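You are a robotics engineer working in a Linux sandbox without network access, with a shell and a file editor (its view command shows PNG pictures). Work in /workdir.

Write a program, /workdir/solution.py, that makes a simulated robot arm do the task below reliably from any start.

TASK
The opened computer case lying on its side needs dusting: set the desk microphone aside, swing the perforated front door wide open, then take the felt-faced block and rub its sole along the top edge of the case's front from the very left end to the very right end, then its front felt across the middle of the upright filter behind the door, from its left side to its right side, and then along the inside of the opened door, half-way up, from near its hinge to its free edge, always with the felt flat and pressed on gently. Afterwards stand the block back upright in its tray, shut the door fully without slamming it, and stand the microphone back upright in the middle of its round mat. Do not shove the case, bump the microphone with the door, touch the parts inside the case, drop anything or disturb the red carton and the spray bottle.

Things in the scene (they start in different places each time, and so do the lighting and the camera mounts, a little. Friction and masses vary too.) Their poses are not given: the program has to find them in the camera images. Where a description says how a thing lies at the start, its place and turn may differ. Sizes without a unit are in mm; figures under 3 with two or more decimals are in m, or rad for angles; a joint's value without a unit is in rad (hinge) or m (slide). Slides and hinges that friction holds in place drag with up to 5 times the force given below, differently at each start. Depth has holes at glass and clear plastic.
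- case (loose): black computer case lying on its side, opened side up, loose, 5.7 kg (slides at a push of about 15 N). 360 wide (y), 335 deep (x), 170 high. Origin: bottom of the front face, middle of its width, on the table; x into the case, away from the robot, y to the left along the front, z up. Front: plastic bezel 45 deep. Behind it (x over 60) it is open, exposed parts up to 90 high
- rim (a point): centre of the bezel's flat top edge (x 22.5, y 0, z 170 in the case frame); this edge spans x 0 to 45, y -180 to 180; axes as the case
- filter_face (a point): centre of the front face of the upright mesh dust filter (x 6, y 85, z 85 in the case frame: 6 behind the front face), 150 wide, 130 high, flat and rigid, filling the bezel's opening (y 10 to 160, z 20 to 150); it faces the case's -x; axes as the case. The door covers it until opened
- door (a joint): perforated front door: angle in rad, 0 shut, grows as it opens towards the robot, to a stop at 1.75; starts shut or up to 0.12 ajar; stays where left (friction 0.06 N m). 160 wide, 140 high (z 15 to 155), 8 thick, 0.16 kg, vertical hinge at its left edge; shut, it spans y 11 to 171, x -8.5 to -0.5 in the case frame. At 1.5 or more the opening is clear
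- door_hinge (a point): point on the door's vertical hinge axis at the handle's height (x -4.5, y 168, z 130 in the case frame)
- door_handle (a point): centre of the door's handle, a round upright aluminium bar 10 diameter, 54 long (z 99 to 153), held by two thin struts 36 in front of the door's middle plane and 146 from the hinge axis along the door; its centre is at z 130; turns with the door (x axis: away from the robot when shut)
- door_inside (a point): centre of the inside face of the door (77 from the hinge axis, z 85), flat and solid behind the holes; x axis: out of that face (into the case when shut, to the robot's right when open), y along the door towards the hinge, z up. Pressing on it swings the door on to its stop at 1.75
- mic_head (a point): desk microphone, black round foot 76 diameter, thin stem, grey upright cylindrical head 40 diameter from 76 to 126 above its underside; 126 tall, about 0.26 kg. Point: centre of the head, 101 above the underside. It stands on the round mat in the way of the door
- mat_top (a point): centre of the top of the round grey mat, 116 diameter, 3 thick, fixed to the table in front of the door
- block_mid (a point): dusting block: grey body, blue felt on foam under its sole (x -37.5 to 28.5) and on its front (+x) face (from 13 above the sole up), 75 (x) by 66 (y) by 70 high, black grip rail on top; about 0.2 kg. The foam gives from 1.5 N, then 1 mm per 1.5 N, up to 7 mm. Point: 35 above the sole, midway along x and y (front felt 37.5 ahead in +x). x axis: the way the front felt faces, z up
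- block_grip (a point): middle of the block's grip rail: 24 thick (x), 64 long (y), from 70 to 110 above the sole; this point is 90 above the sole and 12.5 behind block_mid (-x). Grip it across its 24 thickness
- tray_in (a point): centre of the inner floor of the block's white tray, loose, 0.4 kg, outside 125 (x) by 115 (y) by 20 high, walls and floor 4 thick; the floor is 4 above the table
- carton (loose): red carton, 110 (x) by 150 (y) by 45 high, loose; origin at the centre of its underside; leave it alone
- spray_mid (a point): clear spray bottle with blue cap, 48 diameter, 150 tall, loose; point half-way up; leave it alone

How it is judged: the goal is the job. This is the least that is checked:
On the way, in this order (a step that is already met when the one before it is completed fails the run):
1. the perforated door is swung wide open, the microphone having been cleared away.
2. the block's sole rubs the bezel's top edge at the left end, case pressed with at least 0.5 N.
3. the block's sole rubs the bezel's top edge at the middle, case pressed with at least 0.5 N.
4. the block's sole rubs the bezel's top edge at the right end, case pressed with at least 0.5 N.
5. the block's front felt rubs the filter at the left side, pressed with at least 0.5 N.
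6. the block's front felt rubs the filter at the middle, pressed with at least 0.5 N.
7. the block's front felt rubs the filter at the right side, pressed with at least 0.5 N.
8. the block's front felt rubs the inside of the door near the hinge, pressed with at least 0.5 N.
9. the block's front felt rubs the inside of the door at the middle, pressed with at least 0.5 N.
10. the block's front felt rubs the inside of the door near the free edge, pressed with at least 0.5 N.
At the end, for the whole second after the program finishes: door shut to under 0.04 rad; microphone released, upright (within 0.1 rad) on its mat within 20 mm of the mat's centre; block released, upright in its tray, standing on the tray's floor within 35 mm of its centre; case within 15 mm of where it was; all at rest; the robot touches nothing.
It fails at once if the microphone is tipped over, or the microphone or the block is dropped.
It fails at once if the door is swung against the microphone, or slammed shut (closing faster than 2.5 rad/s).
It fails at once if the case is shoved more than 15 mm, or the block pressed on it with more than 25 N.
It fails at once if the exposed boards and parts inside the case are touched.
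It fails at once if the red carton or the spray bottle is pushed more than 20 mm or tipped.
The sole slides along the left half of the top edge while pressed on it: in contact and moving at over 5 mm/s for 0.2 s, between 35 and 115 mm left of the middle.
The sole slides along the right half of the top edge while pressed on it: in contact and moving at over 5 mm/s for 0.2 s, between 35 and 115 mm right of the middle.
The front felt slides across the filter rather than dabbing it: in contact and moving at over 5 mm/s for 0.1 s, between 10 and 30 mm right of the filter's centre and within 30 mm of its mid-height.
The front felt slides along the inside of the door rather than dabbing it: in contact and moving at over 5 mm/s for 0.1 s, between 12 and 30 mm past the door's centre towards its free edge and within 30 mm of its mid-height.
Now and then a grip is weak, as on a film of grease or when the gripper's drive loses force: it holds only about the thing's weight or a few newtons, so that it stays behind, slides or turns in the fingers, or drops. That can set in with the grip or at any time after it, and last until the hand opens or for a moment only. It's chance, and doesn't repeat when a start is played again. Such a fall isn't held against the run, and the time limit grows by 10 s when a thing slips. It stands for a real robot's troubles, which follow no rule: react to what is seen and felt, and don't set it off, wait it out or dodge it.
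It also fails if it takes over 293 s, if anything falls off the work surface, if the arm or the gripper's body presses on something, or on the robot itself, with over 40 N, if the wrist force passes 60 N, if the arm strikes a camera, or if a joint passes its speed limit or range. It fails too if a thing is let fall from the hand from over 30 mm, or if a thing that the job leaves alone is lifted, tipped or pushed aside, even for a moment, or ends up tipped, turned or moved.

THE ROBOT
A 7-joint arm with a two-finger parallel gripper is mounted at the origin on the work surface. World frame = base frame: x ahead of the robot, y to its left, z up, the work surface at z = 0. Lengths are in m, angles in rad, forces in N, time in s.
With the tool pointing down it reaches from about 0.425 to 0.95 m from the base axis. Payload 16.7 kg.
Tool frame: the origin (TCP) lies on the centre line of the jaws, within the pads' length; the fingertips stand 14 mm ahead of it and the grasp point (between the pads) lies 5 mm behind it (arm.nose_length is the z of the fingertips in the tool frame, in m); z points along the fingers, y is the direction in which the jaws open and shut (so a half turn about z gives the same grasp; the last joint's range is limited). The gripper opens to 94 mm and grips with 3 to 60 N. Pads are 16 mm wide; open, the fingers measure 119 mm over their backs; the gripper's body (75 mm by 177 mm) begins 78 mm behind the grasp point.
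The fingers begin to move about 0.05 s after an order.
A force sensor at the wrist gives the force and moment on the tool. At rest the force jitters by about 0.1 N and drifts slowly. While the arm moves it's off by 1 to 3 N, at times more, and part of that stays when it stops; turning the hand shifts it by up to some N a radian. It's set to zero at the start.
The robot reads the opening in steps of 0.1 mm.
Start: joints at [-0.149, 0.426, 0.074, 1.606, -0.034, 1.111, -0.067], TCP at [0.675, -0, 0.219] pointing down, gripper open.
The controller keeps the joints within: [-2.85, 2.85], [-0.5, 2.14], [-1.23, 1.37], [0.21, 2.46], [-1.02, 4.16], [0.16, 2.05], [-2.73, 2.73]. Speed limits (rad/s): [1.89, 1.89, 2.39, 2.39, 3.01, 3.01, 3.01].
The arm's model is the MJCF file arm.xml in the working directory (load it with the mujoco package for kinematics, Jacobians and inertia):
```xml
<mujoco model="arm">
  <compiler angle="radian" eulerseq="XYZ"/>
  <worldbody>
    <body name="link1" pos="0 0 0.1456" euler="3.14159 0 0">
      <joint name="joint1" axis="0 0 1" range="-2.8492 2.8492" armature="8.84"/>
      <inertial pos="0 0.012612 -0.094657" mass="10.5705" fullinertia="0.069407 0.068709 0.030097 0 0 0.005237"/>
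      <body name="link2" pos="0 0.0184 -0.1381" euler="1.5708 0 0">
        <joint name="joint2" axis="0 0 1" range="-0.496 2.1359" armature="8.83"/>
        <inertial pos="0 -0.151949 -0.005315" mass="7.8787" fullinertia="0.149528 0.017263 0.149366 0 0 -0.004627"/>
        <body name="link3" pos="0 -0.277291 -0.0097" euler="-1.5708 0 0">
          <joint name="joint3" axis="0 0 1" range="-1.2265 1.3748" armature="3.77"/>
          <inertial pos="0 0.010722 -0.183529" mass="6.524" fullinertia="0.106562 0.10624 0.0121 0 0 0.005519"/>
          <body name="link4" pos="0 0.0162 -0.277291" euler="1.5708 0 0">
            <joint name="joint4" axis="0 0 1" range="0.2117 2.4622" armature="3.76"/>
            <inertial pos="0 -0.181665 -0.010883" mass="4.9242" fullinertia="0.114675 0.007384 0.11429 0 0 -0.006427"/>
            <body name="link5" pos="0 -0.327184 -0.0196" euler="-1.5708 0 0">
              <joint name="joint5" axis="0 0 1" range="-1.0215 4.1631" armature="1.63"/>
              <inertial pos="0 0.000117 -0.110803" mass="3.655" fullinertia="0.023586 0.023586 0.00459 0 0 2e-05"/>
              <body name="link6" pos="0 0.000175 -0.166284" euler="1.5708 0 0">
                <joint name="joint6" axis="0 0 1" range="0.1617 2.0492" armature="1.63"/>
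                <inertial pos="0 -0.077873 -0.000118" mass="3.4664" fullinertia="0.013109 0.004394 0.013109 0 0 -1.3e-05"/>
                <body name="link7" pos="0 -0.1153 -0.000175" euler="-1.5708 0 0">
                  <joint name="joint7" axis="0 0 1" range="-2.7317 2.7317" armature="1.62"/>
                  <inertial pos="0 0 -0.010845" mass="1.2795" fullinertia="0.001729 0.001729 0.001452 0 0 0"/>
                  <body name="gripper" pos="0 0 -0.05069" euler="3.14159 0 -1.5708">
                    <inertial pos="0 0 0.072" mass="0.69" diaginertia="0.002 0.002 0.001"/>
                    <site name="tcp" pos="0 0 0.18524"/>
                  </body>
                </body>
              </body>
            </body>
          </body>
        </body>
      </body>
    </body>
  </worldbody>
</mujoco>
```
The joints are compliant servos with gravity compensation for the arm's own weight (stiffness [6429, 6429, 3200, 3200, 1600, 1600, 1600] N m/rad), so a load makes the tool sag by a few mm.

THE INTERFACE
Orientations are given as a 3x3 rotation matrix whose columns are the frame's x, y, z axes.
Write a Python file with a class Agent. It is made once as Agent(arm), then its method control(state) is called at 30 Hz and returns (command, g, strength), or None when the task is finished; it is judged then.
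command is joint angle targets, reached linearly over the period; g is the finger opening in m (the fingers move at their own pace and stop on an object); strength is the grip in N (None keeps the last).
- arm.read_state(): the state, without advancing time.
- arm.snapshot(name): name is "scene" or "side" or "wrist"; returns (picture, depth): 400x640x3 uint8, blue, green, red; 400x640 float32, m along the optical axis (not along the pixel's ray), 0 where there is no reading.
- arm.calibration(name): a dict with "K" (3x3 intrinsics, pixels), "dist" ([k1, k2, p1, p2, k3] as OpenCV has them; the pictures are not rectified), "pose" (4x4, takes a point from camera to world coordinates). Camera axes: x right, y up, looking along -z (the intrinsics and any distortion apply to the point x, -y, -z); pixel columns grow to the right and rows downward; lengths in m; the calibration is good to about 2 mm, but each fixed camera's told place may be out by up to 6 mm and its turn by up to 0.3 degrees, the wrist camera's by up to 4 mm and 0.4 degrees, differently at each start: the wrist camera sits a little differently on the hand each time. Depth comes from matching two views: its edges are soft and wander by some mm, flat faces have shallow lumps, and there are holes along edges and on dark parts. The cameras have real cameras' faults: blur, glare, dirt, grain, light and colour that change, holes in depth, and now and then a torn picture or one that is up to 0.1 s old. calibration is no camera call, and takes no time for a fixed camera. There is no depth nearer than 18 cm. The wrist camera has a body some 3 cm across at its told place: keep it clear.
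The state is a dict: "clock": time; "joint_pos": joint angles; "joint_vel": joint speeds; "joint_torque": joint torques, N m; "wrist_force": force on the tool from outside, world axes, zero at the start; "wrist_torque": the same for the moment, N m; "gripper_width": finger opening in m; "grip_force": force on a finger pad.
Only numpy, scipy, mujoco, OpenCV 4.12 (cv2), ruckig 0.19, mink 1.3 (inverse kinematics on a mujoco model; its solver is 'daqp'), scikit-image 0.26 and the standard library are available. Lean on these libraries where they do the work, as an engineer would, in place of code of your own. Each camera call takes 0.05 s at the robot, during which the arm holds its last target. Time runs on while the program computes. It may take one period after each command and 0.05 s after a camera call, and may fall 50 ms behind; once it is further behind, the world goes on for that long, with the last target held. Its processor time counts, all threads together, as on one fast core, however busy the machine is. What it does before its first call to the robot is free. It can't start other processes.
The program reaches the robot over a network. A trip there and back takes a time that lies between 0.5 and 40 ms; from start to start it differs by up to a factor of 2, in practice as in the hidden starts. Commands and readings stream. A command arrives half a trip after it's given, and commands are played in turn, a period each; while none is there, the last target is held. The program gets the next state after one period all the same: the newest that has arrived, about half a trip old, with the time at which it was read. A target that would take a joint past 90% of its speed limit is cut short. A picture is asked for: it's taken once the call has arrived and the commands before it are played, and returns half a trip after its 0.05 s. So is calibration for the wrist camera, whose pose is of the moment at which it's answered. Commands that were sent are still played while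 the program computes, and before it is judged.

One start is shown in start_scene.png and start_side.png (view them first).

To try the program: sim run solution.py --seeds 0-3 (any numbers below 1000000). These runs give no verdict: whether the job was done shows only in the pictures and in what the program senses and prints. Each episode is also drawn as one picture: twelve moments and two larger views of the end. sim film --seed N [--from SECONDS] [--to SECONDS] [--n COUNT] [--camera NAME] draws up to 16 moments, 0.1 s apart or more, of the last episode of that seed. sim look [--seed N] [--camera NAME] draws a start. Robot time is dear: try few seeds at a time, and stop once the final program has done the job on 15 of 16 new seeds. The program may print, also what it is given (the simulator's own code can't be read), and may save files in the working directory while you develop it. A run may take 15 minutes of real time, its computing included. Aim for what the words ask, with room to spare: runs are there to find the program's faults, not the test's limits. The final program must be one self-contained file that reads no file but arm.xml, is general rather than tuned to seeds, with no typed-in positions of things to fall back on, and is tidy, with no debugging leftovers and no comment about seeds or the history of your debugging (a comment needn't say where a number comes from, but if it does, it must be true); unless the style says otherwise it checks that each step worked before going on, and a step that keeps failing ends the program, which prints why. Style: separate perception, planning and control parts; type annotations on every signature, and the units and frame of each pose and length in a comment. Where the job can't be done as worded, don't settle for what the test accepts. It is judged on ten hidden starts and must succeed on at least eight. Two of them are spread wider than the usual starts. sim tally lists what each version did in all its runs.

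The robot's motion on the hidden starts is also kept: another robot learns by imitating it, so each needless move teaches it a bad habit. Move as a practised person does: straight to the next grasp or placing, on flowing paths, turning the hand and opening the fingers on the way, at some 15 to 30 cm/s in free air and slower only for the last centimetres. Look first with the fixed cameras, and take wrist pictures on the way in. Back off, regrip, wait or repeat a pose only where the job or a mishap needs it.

View /workdir/start_scene.png

View /workdir/start_side.png

```bash
cd /workdir; ls -la; sim --help; sim run --help; sim look --help; sim film --help; nproc; python -V
```

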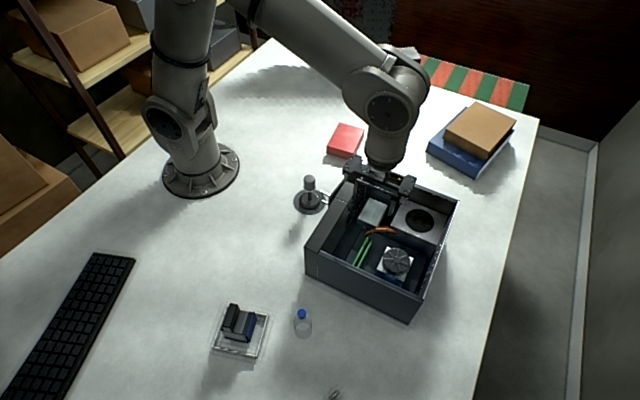

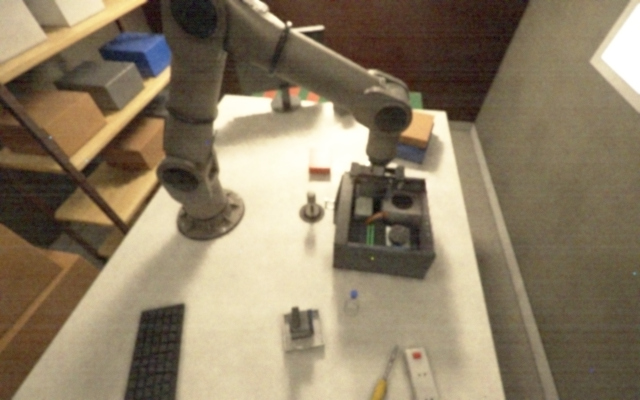

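```text
total 700
drwxr-xr-x  3 agent agent   4096 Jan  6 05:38 .
drwxr-xr-x 23 root  root    4096 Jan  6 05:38 ..
-rw-r--r--  1 agent agent   2427 Jan  1  1970 arm.xml
drwxr-xr-x  2 agent agent   4096 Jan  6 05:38 pics
-rw-r--r--  1 agent agent 356840 Jan  1  1970 start_scene.png
-rw-r--r--  1 agent agent 338978 Jan  1  1970 start_side.png
usage: sim [-h] {run,look,film,tally} ...

positional arguments:
  {run,look,film,tally}

options:
  -h, --help            show this help message and exit
usage: sim run [-h] [--seeds SEEDS] [--film] program

positional arguments:
  program

options:
  -h, --help     show this help message and exit
  --seeds SEEDS
  --film
usage: sim look [-h] [--seed SEED] [--camera CAMERA]

options:
  -h, --help       show this help message and exit
  --seed SEED
  --camera CAMERA
usage: sim film [-h] [--seed SEED] [--from START] [--to STOP] [--n N]
                [--camera CAMERA]

options:
  -h, --help       show this help message and exit
  --seed SEED
  --from START
  --to STOP
  --n N
  --camera CAMERA
4
Python 3.13.15
```

```bash
cd /workdir; for s in 0 1 2 3; do sim look --seed $s; done; sim look --seed 0 --camera wrist; ls pics; sim tally
```

```text
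picture: /workdir/pics/look_1.png
picture: /workdir/pics/look_2.png
picture: /workdir/pics/look_3.png
picture: /workdir/pics/look_4.png
picture: /workdir/pics/look_5.png
look_1.png
look_2.png
look_3.png
look_4.png
look_5.png
no runs yet
```

```bash
cd /workdir; python -c "
import cv2,numpy as np
ims=[cv2.imread(f'pics/look_{i}.png') for i in range(1,6)]
print([i.shape for i in ims])
cv2.imwrite('m.png',np.vstack([np.hstack(ims[:2]),np.hstack(ims[2:4])]))
"
```

View /workdir/m.png

View /workdir/pics/look_5.png

```text
[(400, 640, 3), (400, 640, 3), (400, 640, 3), (400, 640, 3), (400, 640, 3)]
```

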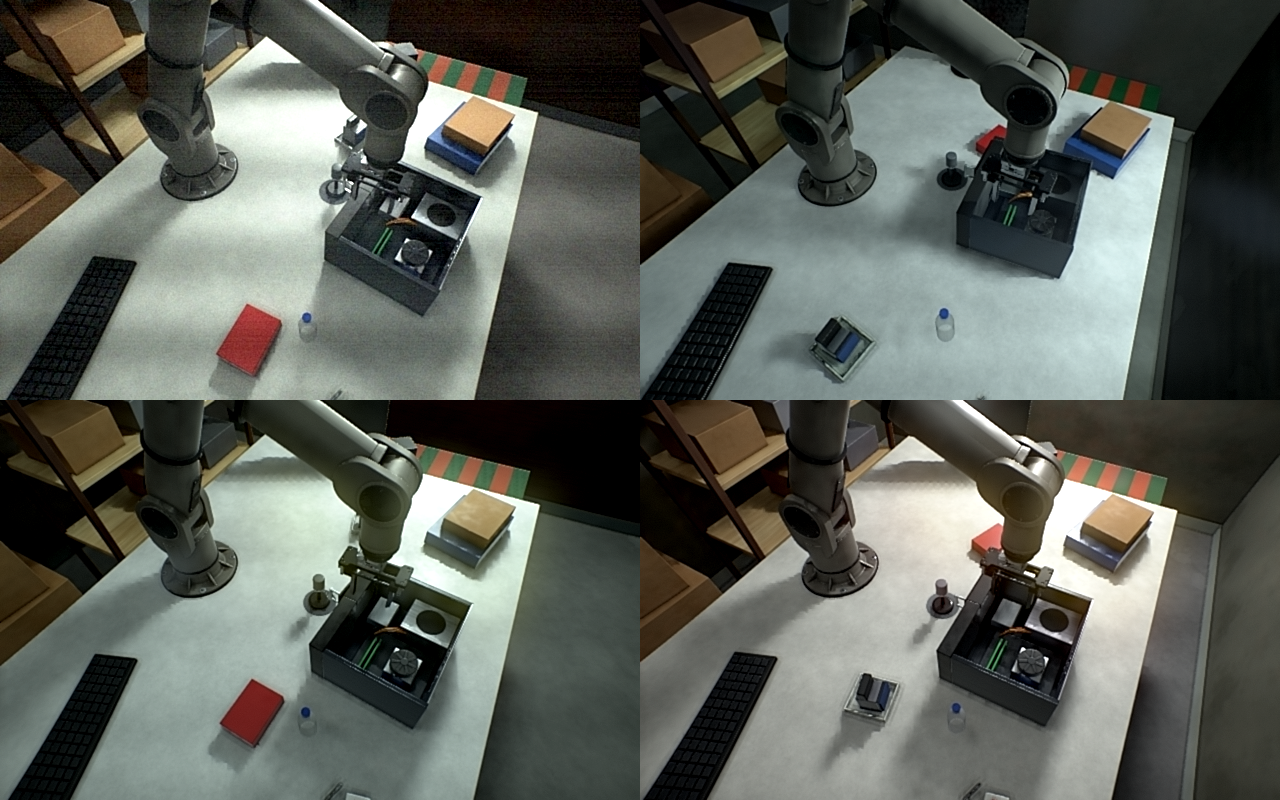

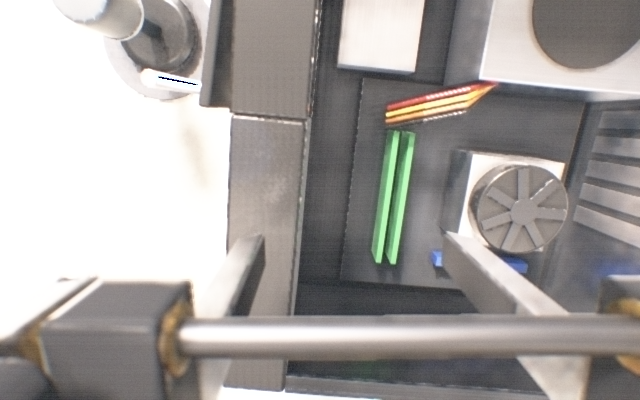

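```bash
cd /workdir; mkdir -p data; cat > cap.py <<'E'
import numpy as np, pickle, time
class Agent:
    def __init__(s, arm):
        s.arm=arm
        print([a for a in dir(arm) if not a.startswith('_')], arm.nose_length)
    def control(s, st):
        d={'state':st}
        for n in ['scene','side','wrist']:
            d[n]=[s.arm.snapshot(n) for _ in range(2)]
            d[n+'_cal']=s.arm.calibration(n)
        print(st, s.arm.read_state()['clock'])
        for n in ['scene','side','wrist']: print(n,d[n+'_cal'])
        pickle.dump(d,open(f'data/cap_{time.time():.3f}.pkl','wb'))
        return None
E
time sim run cap.py --seeds 0-3; ls data
for s in 4 5 6 7 8 9 10 11 12 13 14 15; do sim look --seed $s --camera side; done >/dev/null; python -c "
import cv2,numpy as np,glob,os
f=sorted(glob.glob('pics/look_*'),key=os.path.getmtime)[-12:]
ims=[cv2.imread(i) for i in f]
cv2.imwrite('m.png',np.vstack([np.hstack(ims[i:i+3]) for i in range(0,12,3)]))
"
```

View /workdir/m.png

```text
seed 0: ran (1.77 s)
  peaks (forces smoothed over 0.04 s; joint_speed as a share of its limit): {'wrist_N': 0.02, 'joint_speed': 0.0}
  printed:
    ['IKError', 'calibration', 'nose_length', 'read_state', 'snapshot'] 0.014
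    {'clock': 0.0, 'joint_pos': array([-0.14950178,  0.42672522,  0.07385454,  1.60660652, -0.03409861,
            1.11079356, -0.06709632]), 'joint_vel': array([-1.46350461e-03, -7.05048081e-04, -1.38463670e-03, -5.33350695e-06,
            9.93544110e-04,  2.51026612e-03,  2.82386545e-04]), 'joint_torque': array([-1.70810802e-02, -9.35867666e+01,  3.66955654e+00, -4.54202257e+01,
           -5.03083113e-02,  2.10882497e-02,  1.24760838e-02]), 'wrist_force': array([0., 0., 0.]), 'wrist_torque': array([-0.00217942, -0.00140973, -0.00327819]), 'grip_force': 0.0, 'gripper_width': 0.09401899999999999} 0.4583
    scene {'K': array([[354.9,   0. , 319.5],
           [  0. , 354.9, 199.5],
           [  0. ,   0. ,   1. ]]), 'dist': array([-0.05,  0.06,  0.  ,  0.  ,  0.  ]), 'pose': array([[ 8.89788319e-01, -3.64559087e-01,  2.74542198e-01,
             8.09731307e-01],
           [ 4.56373464e-01,  7.10893756e-01, -5.35119919e-01,
            -5.86324168e-01],
           [-8.75050967e-05,  6.01437228e-01,  7.98920054e-01,
             1.00894310e+00],
           [ 0.00000000e+00,  0.00000000e+00,  0.00000000e+00,
             1.00000000e+00]])}
    side {'K': array([[291.11111111,   0.        , 322.74444444],
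           [  0.        , 291.11111111, 202.83333333],
           [  0.        ,   0.        ,   1.        ]]), 'dist': array([0., 0., 0., 0., 0.]), 'pose': array([[ 0.9890435 , -0.11625317,  0.09098441,  0.619247  ],
           [ 0.14752471,  0.75569298, -0.63809449, -0.72461151],
           [ 0.00542423,  0.64452566,  0.76456344,  0.98836145],
           [ 0.        ,  0.        ,  0.        ,  1.        ]])}
    wrist {'K': array([[360.71111111,   0.        , 319.5       ],
           [  0.        , 361.66666667, 199.5       ],
           [  0.        ,   0.        ,   1.        ]]), 'dist': array([-0.06652,  0.06   ,  0.     ,  0.     ,  0.     ]), 'pose': array([[ 9.99998053e-01, -6.75928063e-05,  1.97218830e-03,
             6.57479263e-01],
           [-4.01198249e-04,  9.71576271e-01,  2.36726399e-01,
             6.76905576e-02],
           [-1.93213236e-03, -2.36726729e-01,  9.71574353e-01,
             3.83832047e-01],
           [ 0.00000000e+00,  0.00000000e+00,  0.00000000e+00,
             1.00000000e+00]])}
seed 1: ran (1.73 s)
  peaks (forces smoothed over 0.04 s; joint_speed as a share of its limit): {'wrist_N': 0.02, 'joint_speed': 0.0}
  printed:
    ['IKError', 'calibration', 'nose_length', 'read_state', 'snapshot'] 0.014
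    {'clock': 0.0, 'joint_pos': array([-0.14949955,  0.42672727,  0.07385143,  1.6066043 , -0.03409798,
            1.11079946, -0.06710073]), 'joint_vel': array([-0.0012336 , -0.00012117,  0.00161492,  0.00135478,  0.0011909 ,
            0.00131688,  0.00073281]), 'joint_torque': array([-1.52519477e-02, -9.35731561e+01,  3.67609960e+00, -4.54040239e+01,
           -3.81842656e-02,  2.63156288e-02,  1.22629802e-02]), 'wrist_force': array([0., 0., 0.]), 'wrist_torque': array([ 0.00323495, -0.00740143,  0.00218979]), 'grip_force': 0.0, 'gripper_width': 0.09401899999999999} 0.425
    scene {'K': array([[354.9,   0. , 319.5],
           [  0. , 354.9, 199.5],
           [  0. ,   0. ,   1. ]]), 'dist': array([-0.05,  0.06,  0.  ,  0.  ,  0.  ]), 'pose': array([[ 0.89404473, -0.35066397,  0.27878092,  0.81252473],
           [ 0.447932  ,  0.69087209, -0.56749685, -0.60773793],
           [ 0.00639874,  0.63224247,  0.77474416,  0.97056852],
           [ 0.        ,  0.        ,  0.        ,  1.        ]])}
    side {'K': array([[291.11111111,   0.        , 322.74444444],
           [  0.        , 291.11111111, 202.83333333],
           [  0.        ,   0.        ,   1.        ]]), 'dist': array([0., 0., 0., 0., 0.]), 'pose': array([[ 0.99253126, -0.08130036,  0.0909503 ,  0.61881369],
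           [ 0.12056517,  0.76738076, -0.62975456, -0.71028261],
           [-0.01859424,  0.63601652,  0.77145138,  1.0027798 ],
           [ 0.        ,  0.        ,  0.        ,  1.        ]])}
    wrist {'K': array([[360.71111111,   0.        , 319.5       ],
           [  0.        , 361.66666667, 199.5       ],
           [  0.        ,   0.        ,   1.        ]]), 'dist': array([-0.06652,  0.06   ,  0.     ,  0.     ,  0.     ]), 'pose': array([[ 9.99998053e-01, -6.71140372e-05,  1.97211924e-03,
             6.57478577e-01],
           [-4.01646994e-04,  9.71576280e-01,  2.36726365e-01,
             6.76905253e-02],
           [-1.93195194e-03, -2.36726696e-01,  9.71574361e-01,
             3.83833345e-01],
           [ 0.00000000e+00,  0.00000000e+00,  0.00000000e+00,
             1.00000000e+00]])}
seed 2: ran (1.74 s)
  peaks (forces smoothed over 0.04 s; joint_speed as a share of its limit): {'wrist_N': 0.02, 'joint_speed': 0.0}
  printed:
    ['IKError', 'calibration', 'nose_length', 'read_state', 'snapshot'] 0.014
    {'clock': 0.0, 'joint_pos': array([-0.14949655,  0.42672734,  0.07385287,  1.60660631, -0.03410041,
            1.11080125, -0.06709924]), 'joint_vel': array([ 0.00108876,  0.00050612,  0.00085962, -0.00115152,  0.00099681,
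            0.00051467,  0.00024682]), 'joint_torque': array([-1.73266185e-02, -9.35856490e+01,  3.65575765e+00, -4.54203741e+01,
           -4.65795742e-02,  2.20119738e-02, -2.24580561e-03]), 'wrist_force': array([0., 0., 0.]), 'wrist_torque': array([ 0.00081471,  0.00425041, -0.00231493]), 'grip_force': 0.0, 'gripper_width': 0.09401899999999999} 0.4333
    scene {'K': array([[354.9,   0. , 319.5],
           [  0. , 354.9, 199.5],
           [  0. ,   0. ,   1. ]]), 'dist': array([-0.05,  0.06,  0.  ,  0.  ,  0.  ]), 'pose': array([[ 0.8896307 , -0.35828488,  0.28317692,  0.82903963],
           [ 0.45644768,  0.7174004 , -0.52630047, -0.58016725],
           [-0.01458574,  0.5974685 ,  0.80175972,  0.99471235],
           [ 0.        ,  0.        ,  0.        ,  1.        ]])}
    side {'K': array([[291.11111111,   0.        , 322.74444444],
           [  0.        , 291.11111111, 202.83333333],
           [  0.        ,   0.        ,   1.        ]]), 'dist': array([0., 0., 0., 0., 0.]), 'pose': array([[ 0.99068884, -0.11359354,  0.07504752,  0.61508714],
           [ 0.13572651,  0.78082269, -0.60983132, -0.70635136],
           [ 0.0106741 ,  0.61433902,  0.78896998,  1.02453645],
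           [ 0.        ,  0.        ,  0.        ,  1.        ]])}
    wrist {'K': array([[360.71111111,   0.        , 319.5       ],
           [  0.        , 361.66666667, 199.5       ],
           [  0.        ,   0.        ,   1.        ]]), 'dist': array([-0.06652,  0.06   ,  0.     ,  0.     ,  0.     ]), 'pose': array([[ 9.99998053e-01, -6.73174150e-05,  1.97224379e-03,
             6.57481109e-01],
           [-4.01479132e-04,  9.71576249e-01,  2.36726491e-01,
             6.76883120e-02],
           [-1.93212104e-03, -2.36726822e-01,  9.71574330e-01,
             3.83836372e-01],
           [ 0.00000000e+00,  0.00000000e+00,  0.00000000e+00,
             1.00000000e+00]])}
seed 3: ran (1.75 s)
  peaks (forces smoothed over 0.04 s; joint_speed as a share of its limit): {'wrist_N': 0.02, 'joint_speed': 0.0}
  printed:
    ['IKError', 'calibration', 'nose_length', 'read_state', 'snapshot'] 0.014
    {'clock': 0.0, 'joint_pos': array([-0.14949871,  0.42672694,  0.07385064,  1.60660606, -0.03409498,
            1.11079828, -0.06709854]), 'joint_vel': array([ 2.68092627e-04,  8.16409828e-04, -3.92832077e-04, -7.85458688e-04,
            2.35113987e-04, -8.33121015e-04,  4.17944902e-05]), 'joint_torque': array([-3.50843047e-03, -9.35798369e+01,  3.66286354e+00, -4.54328039e+01,
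           -4.69334220e-02,  2.99118398e-02,  1.51035463e-02]), 'wrist_force': array([0., 0., 0.]), 'wrist_torque': array([-0.002153  , -0.00299306, -0.00457691]), 'grip_force': 0.0, 'gripper_width': 0.09401899999999999} 0.4417
    scene {'K': array([[354.9,   0. , 319.5],
           [  0. , 354.9, 199.5],
           [  0. ,   0. ,   1. ]]), 'dist': array([-0.05,  0.06,  0.  ,  0.  ,  0.  ]), 'pose': array([[ 0.88611323, -0.3681414 ,  0.28155862,  0.82826346],
           [ 0.46345898,  0.70779808, -0.53313005, -0.59560798],
           [-0.00301941,  0.60290446,  0.79780768,  0.99598724],
           [ 0.        ,  0.        ,  0.        ,  1.        ]])}
    side {'K': array([[291.11111111,   0.        , 322.74444444],
           [  0.        , 291.11111111, 202.83333333],
           [  0.        ,   0.        ,   1.        ]]), 'dist': array([0., 0., 0., 0., 0.]), 'pose': array([[ 0.98978567, -0.11416817,  0.08538125,  0.59879343],
           [ 0.14242931,  0.76592701, -0.62695272, -0.70075717],
           [ 0.00618224,  0.63270961,  0.77436447,  0.98905701],
           [ 0.        ,  0.        ,  0.        ,  1.        ]])}
    wrist {'K': array([[360.71111111,   0.        , 319.5       ],
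           [  0.        , 361.66666667, 199.5       ],
           [  0.        ,   0.        ,   1.        ]]), 'dist': array([-0.06652,  0.06   ,  0.     ,  0.     ,  0.     ]), 'pose': array([[ 9.99998053e-01, -6.73174150e-05,  1.97224379e-03,
             6.57480032e-01],
           [-4.01479132e-04,  9.71576249e-01,  2.36726491e-01,
             6.76899467e-02],
           [-1.93212104e-03, -2.36726822e-01,  9.71574330e-01,
             3.83832598e-01],
           [ 0.00000000e+00,  0.00000000e+00,  0.00000000e+00,
             1.00000000e+00]])}
4 run
cap_1799213983.635.pkl
cap_1799213983.968.pkl
cap_1799213983.998.pkl
cap_1799213984.217.pkl

real	0m5.549s
user	0m0.022s
sys	0m0.009s
```

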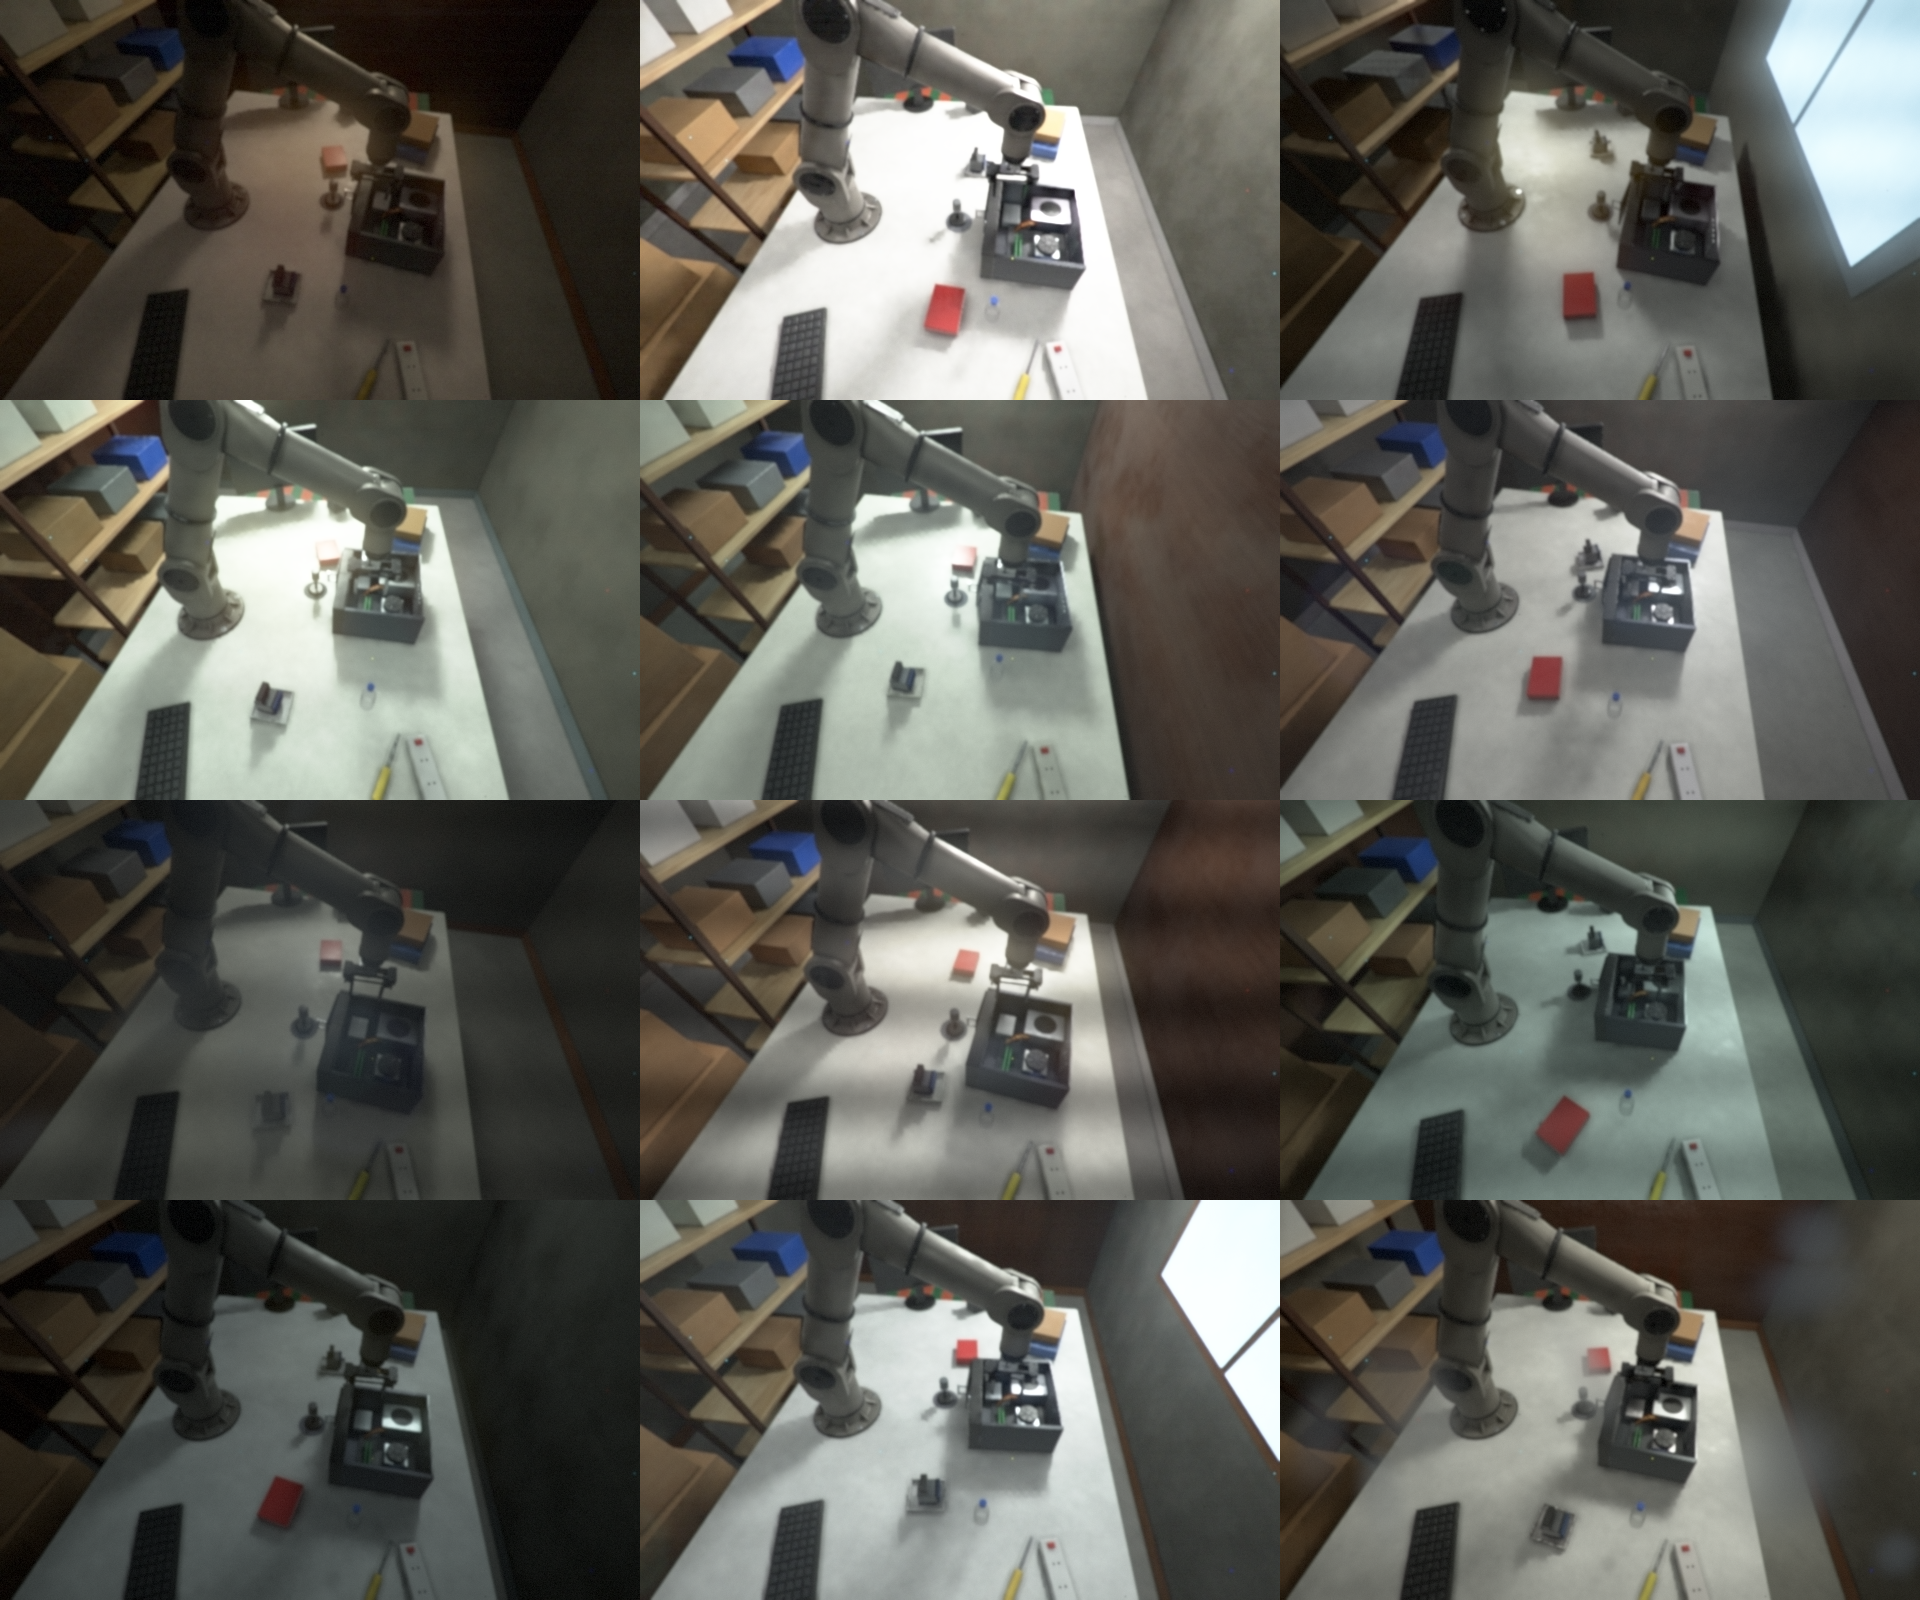

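```bash
cd /workdir; cat > viz.py <<'E'
import numpy as np, cv2, pickle, glob
def cloud(dep,cal):
    v,u=np.mgrid[:400,:640]
    p=cv2.undistortPoints(np.stack([u,v],-1).reshape(-1,1,2).astype(np.float32),cal['K'],cal['dist']).reshape(400,640,2)
    c=np.stack([p[...,0]*dep,-p[...,1]*dep,-dep],-1)
    return c@cal['pose'][:3,:3].T+cal['pose'][:3,3]
def top(P,x0=0.2,x1=1.1,y0=-.65,y1=.65,res=.002,zmax=.2,col=None,zmin=-.01):
    k=(P[:,0]>x0)&(P[:,0]<x1)&(P[:,1]>y0)&(P[:,1]<y1)&(P[:,2]<zmax)&(P[:,2]>-.05)
    P=P[k];o=np.argsort(P[:,2]);P=P[o]
    im=np.zeros((int((x1-x0)/res)+1,int((y1-y0)/res)+1,3),np.uint8)
    c=cv2.applyColorMap(np.clip((P[:,2]-zmin)/(zmax-zmin)*255,0,255).astype(np.uint8),cv2.COLORMAP_TURBO)[:,0] if col is None else col[k][o]
    im[((x1-P[:,0])/res).astype(int),((y1-P[:,1])/res).astype(int)]=c
    return im
def hcol(P,dep,zmax=.2):
    c=cv2.applyColorMap(np.clip((P[...,2]+.01)/(zmax+.01)*255,0,255).astype(np.uint8),cv2.COLORMAP_TURBO);c[dep==0]=0;return c
E
python -c "
from viz import *
rows=[];r2=[]
for f in sorted(glob.glob('data/cap*')):
    d=pickle.load(open(f,'rb'));r=[];q=[]
    for n in ['scene','side','wrist']:
        dep=d[n][0][1];P=cloud(dep,d[n+'_cal']);r.append(top(P[dep>0]));q.append(hcol(P,dep))
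        if n!='wrist':
            k=(dep>0)&(abs(P[...,2])<.02)&(P[...,0]>.25)&(P[...,0]<.9)&(abs(P[...,1])<.5);Q=P[k];A=np.c_[Q[:,:2],np.ones(len(Q))];c=np.linalg.lstsq(A,Q[:,2])[0];print(n,c,(Q[:,2]-A@c).std(), np.std((d[n][1][1]-dep)[k&(d[n][1][1]>0)]))
    rows.append(np.hstack(r));r2.append(np.hstack(q))
cv2.imwrite('m.png',np.vstack(rows));cv2.imwrite('m2.png',np.vstack(r2))
"
```

View /workdir/m.png

View /workdir/m2.png

```text
scene [ 0.00558848  0.00702723 -0.00046897] 0.004216076923433618 0.004304744
side [ 0.01036493  0.00523375 -0.00809136] 0.004426080169857509 0.0037875252
scene [-0.00199923  0.00545541  0.00784296] 0.003539405183015766 0.004313365
side [-0.00053188  0.00670717  0.0015305 ] 0.00375412748619368 0.0034661726
scene [ 0.00215835  0.00675655 -0.00415746] 0.0042268249936703315 0.004196911
side [-0.0012751   0.00248515  0.00254753] 0.0035085509584368685 0.0034137557
scene [ 0.00532505  0.00122833 -0.00404934] 0.005065080179406684 0.0045771766
side [ 0.00581809 -0.00117626 -0.0055656 ] 0.004670291698918446 0.0035249016
```

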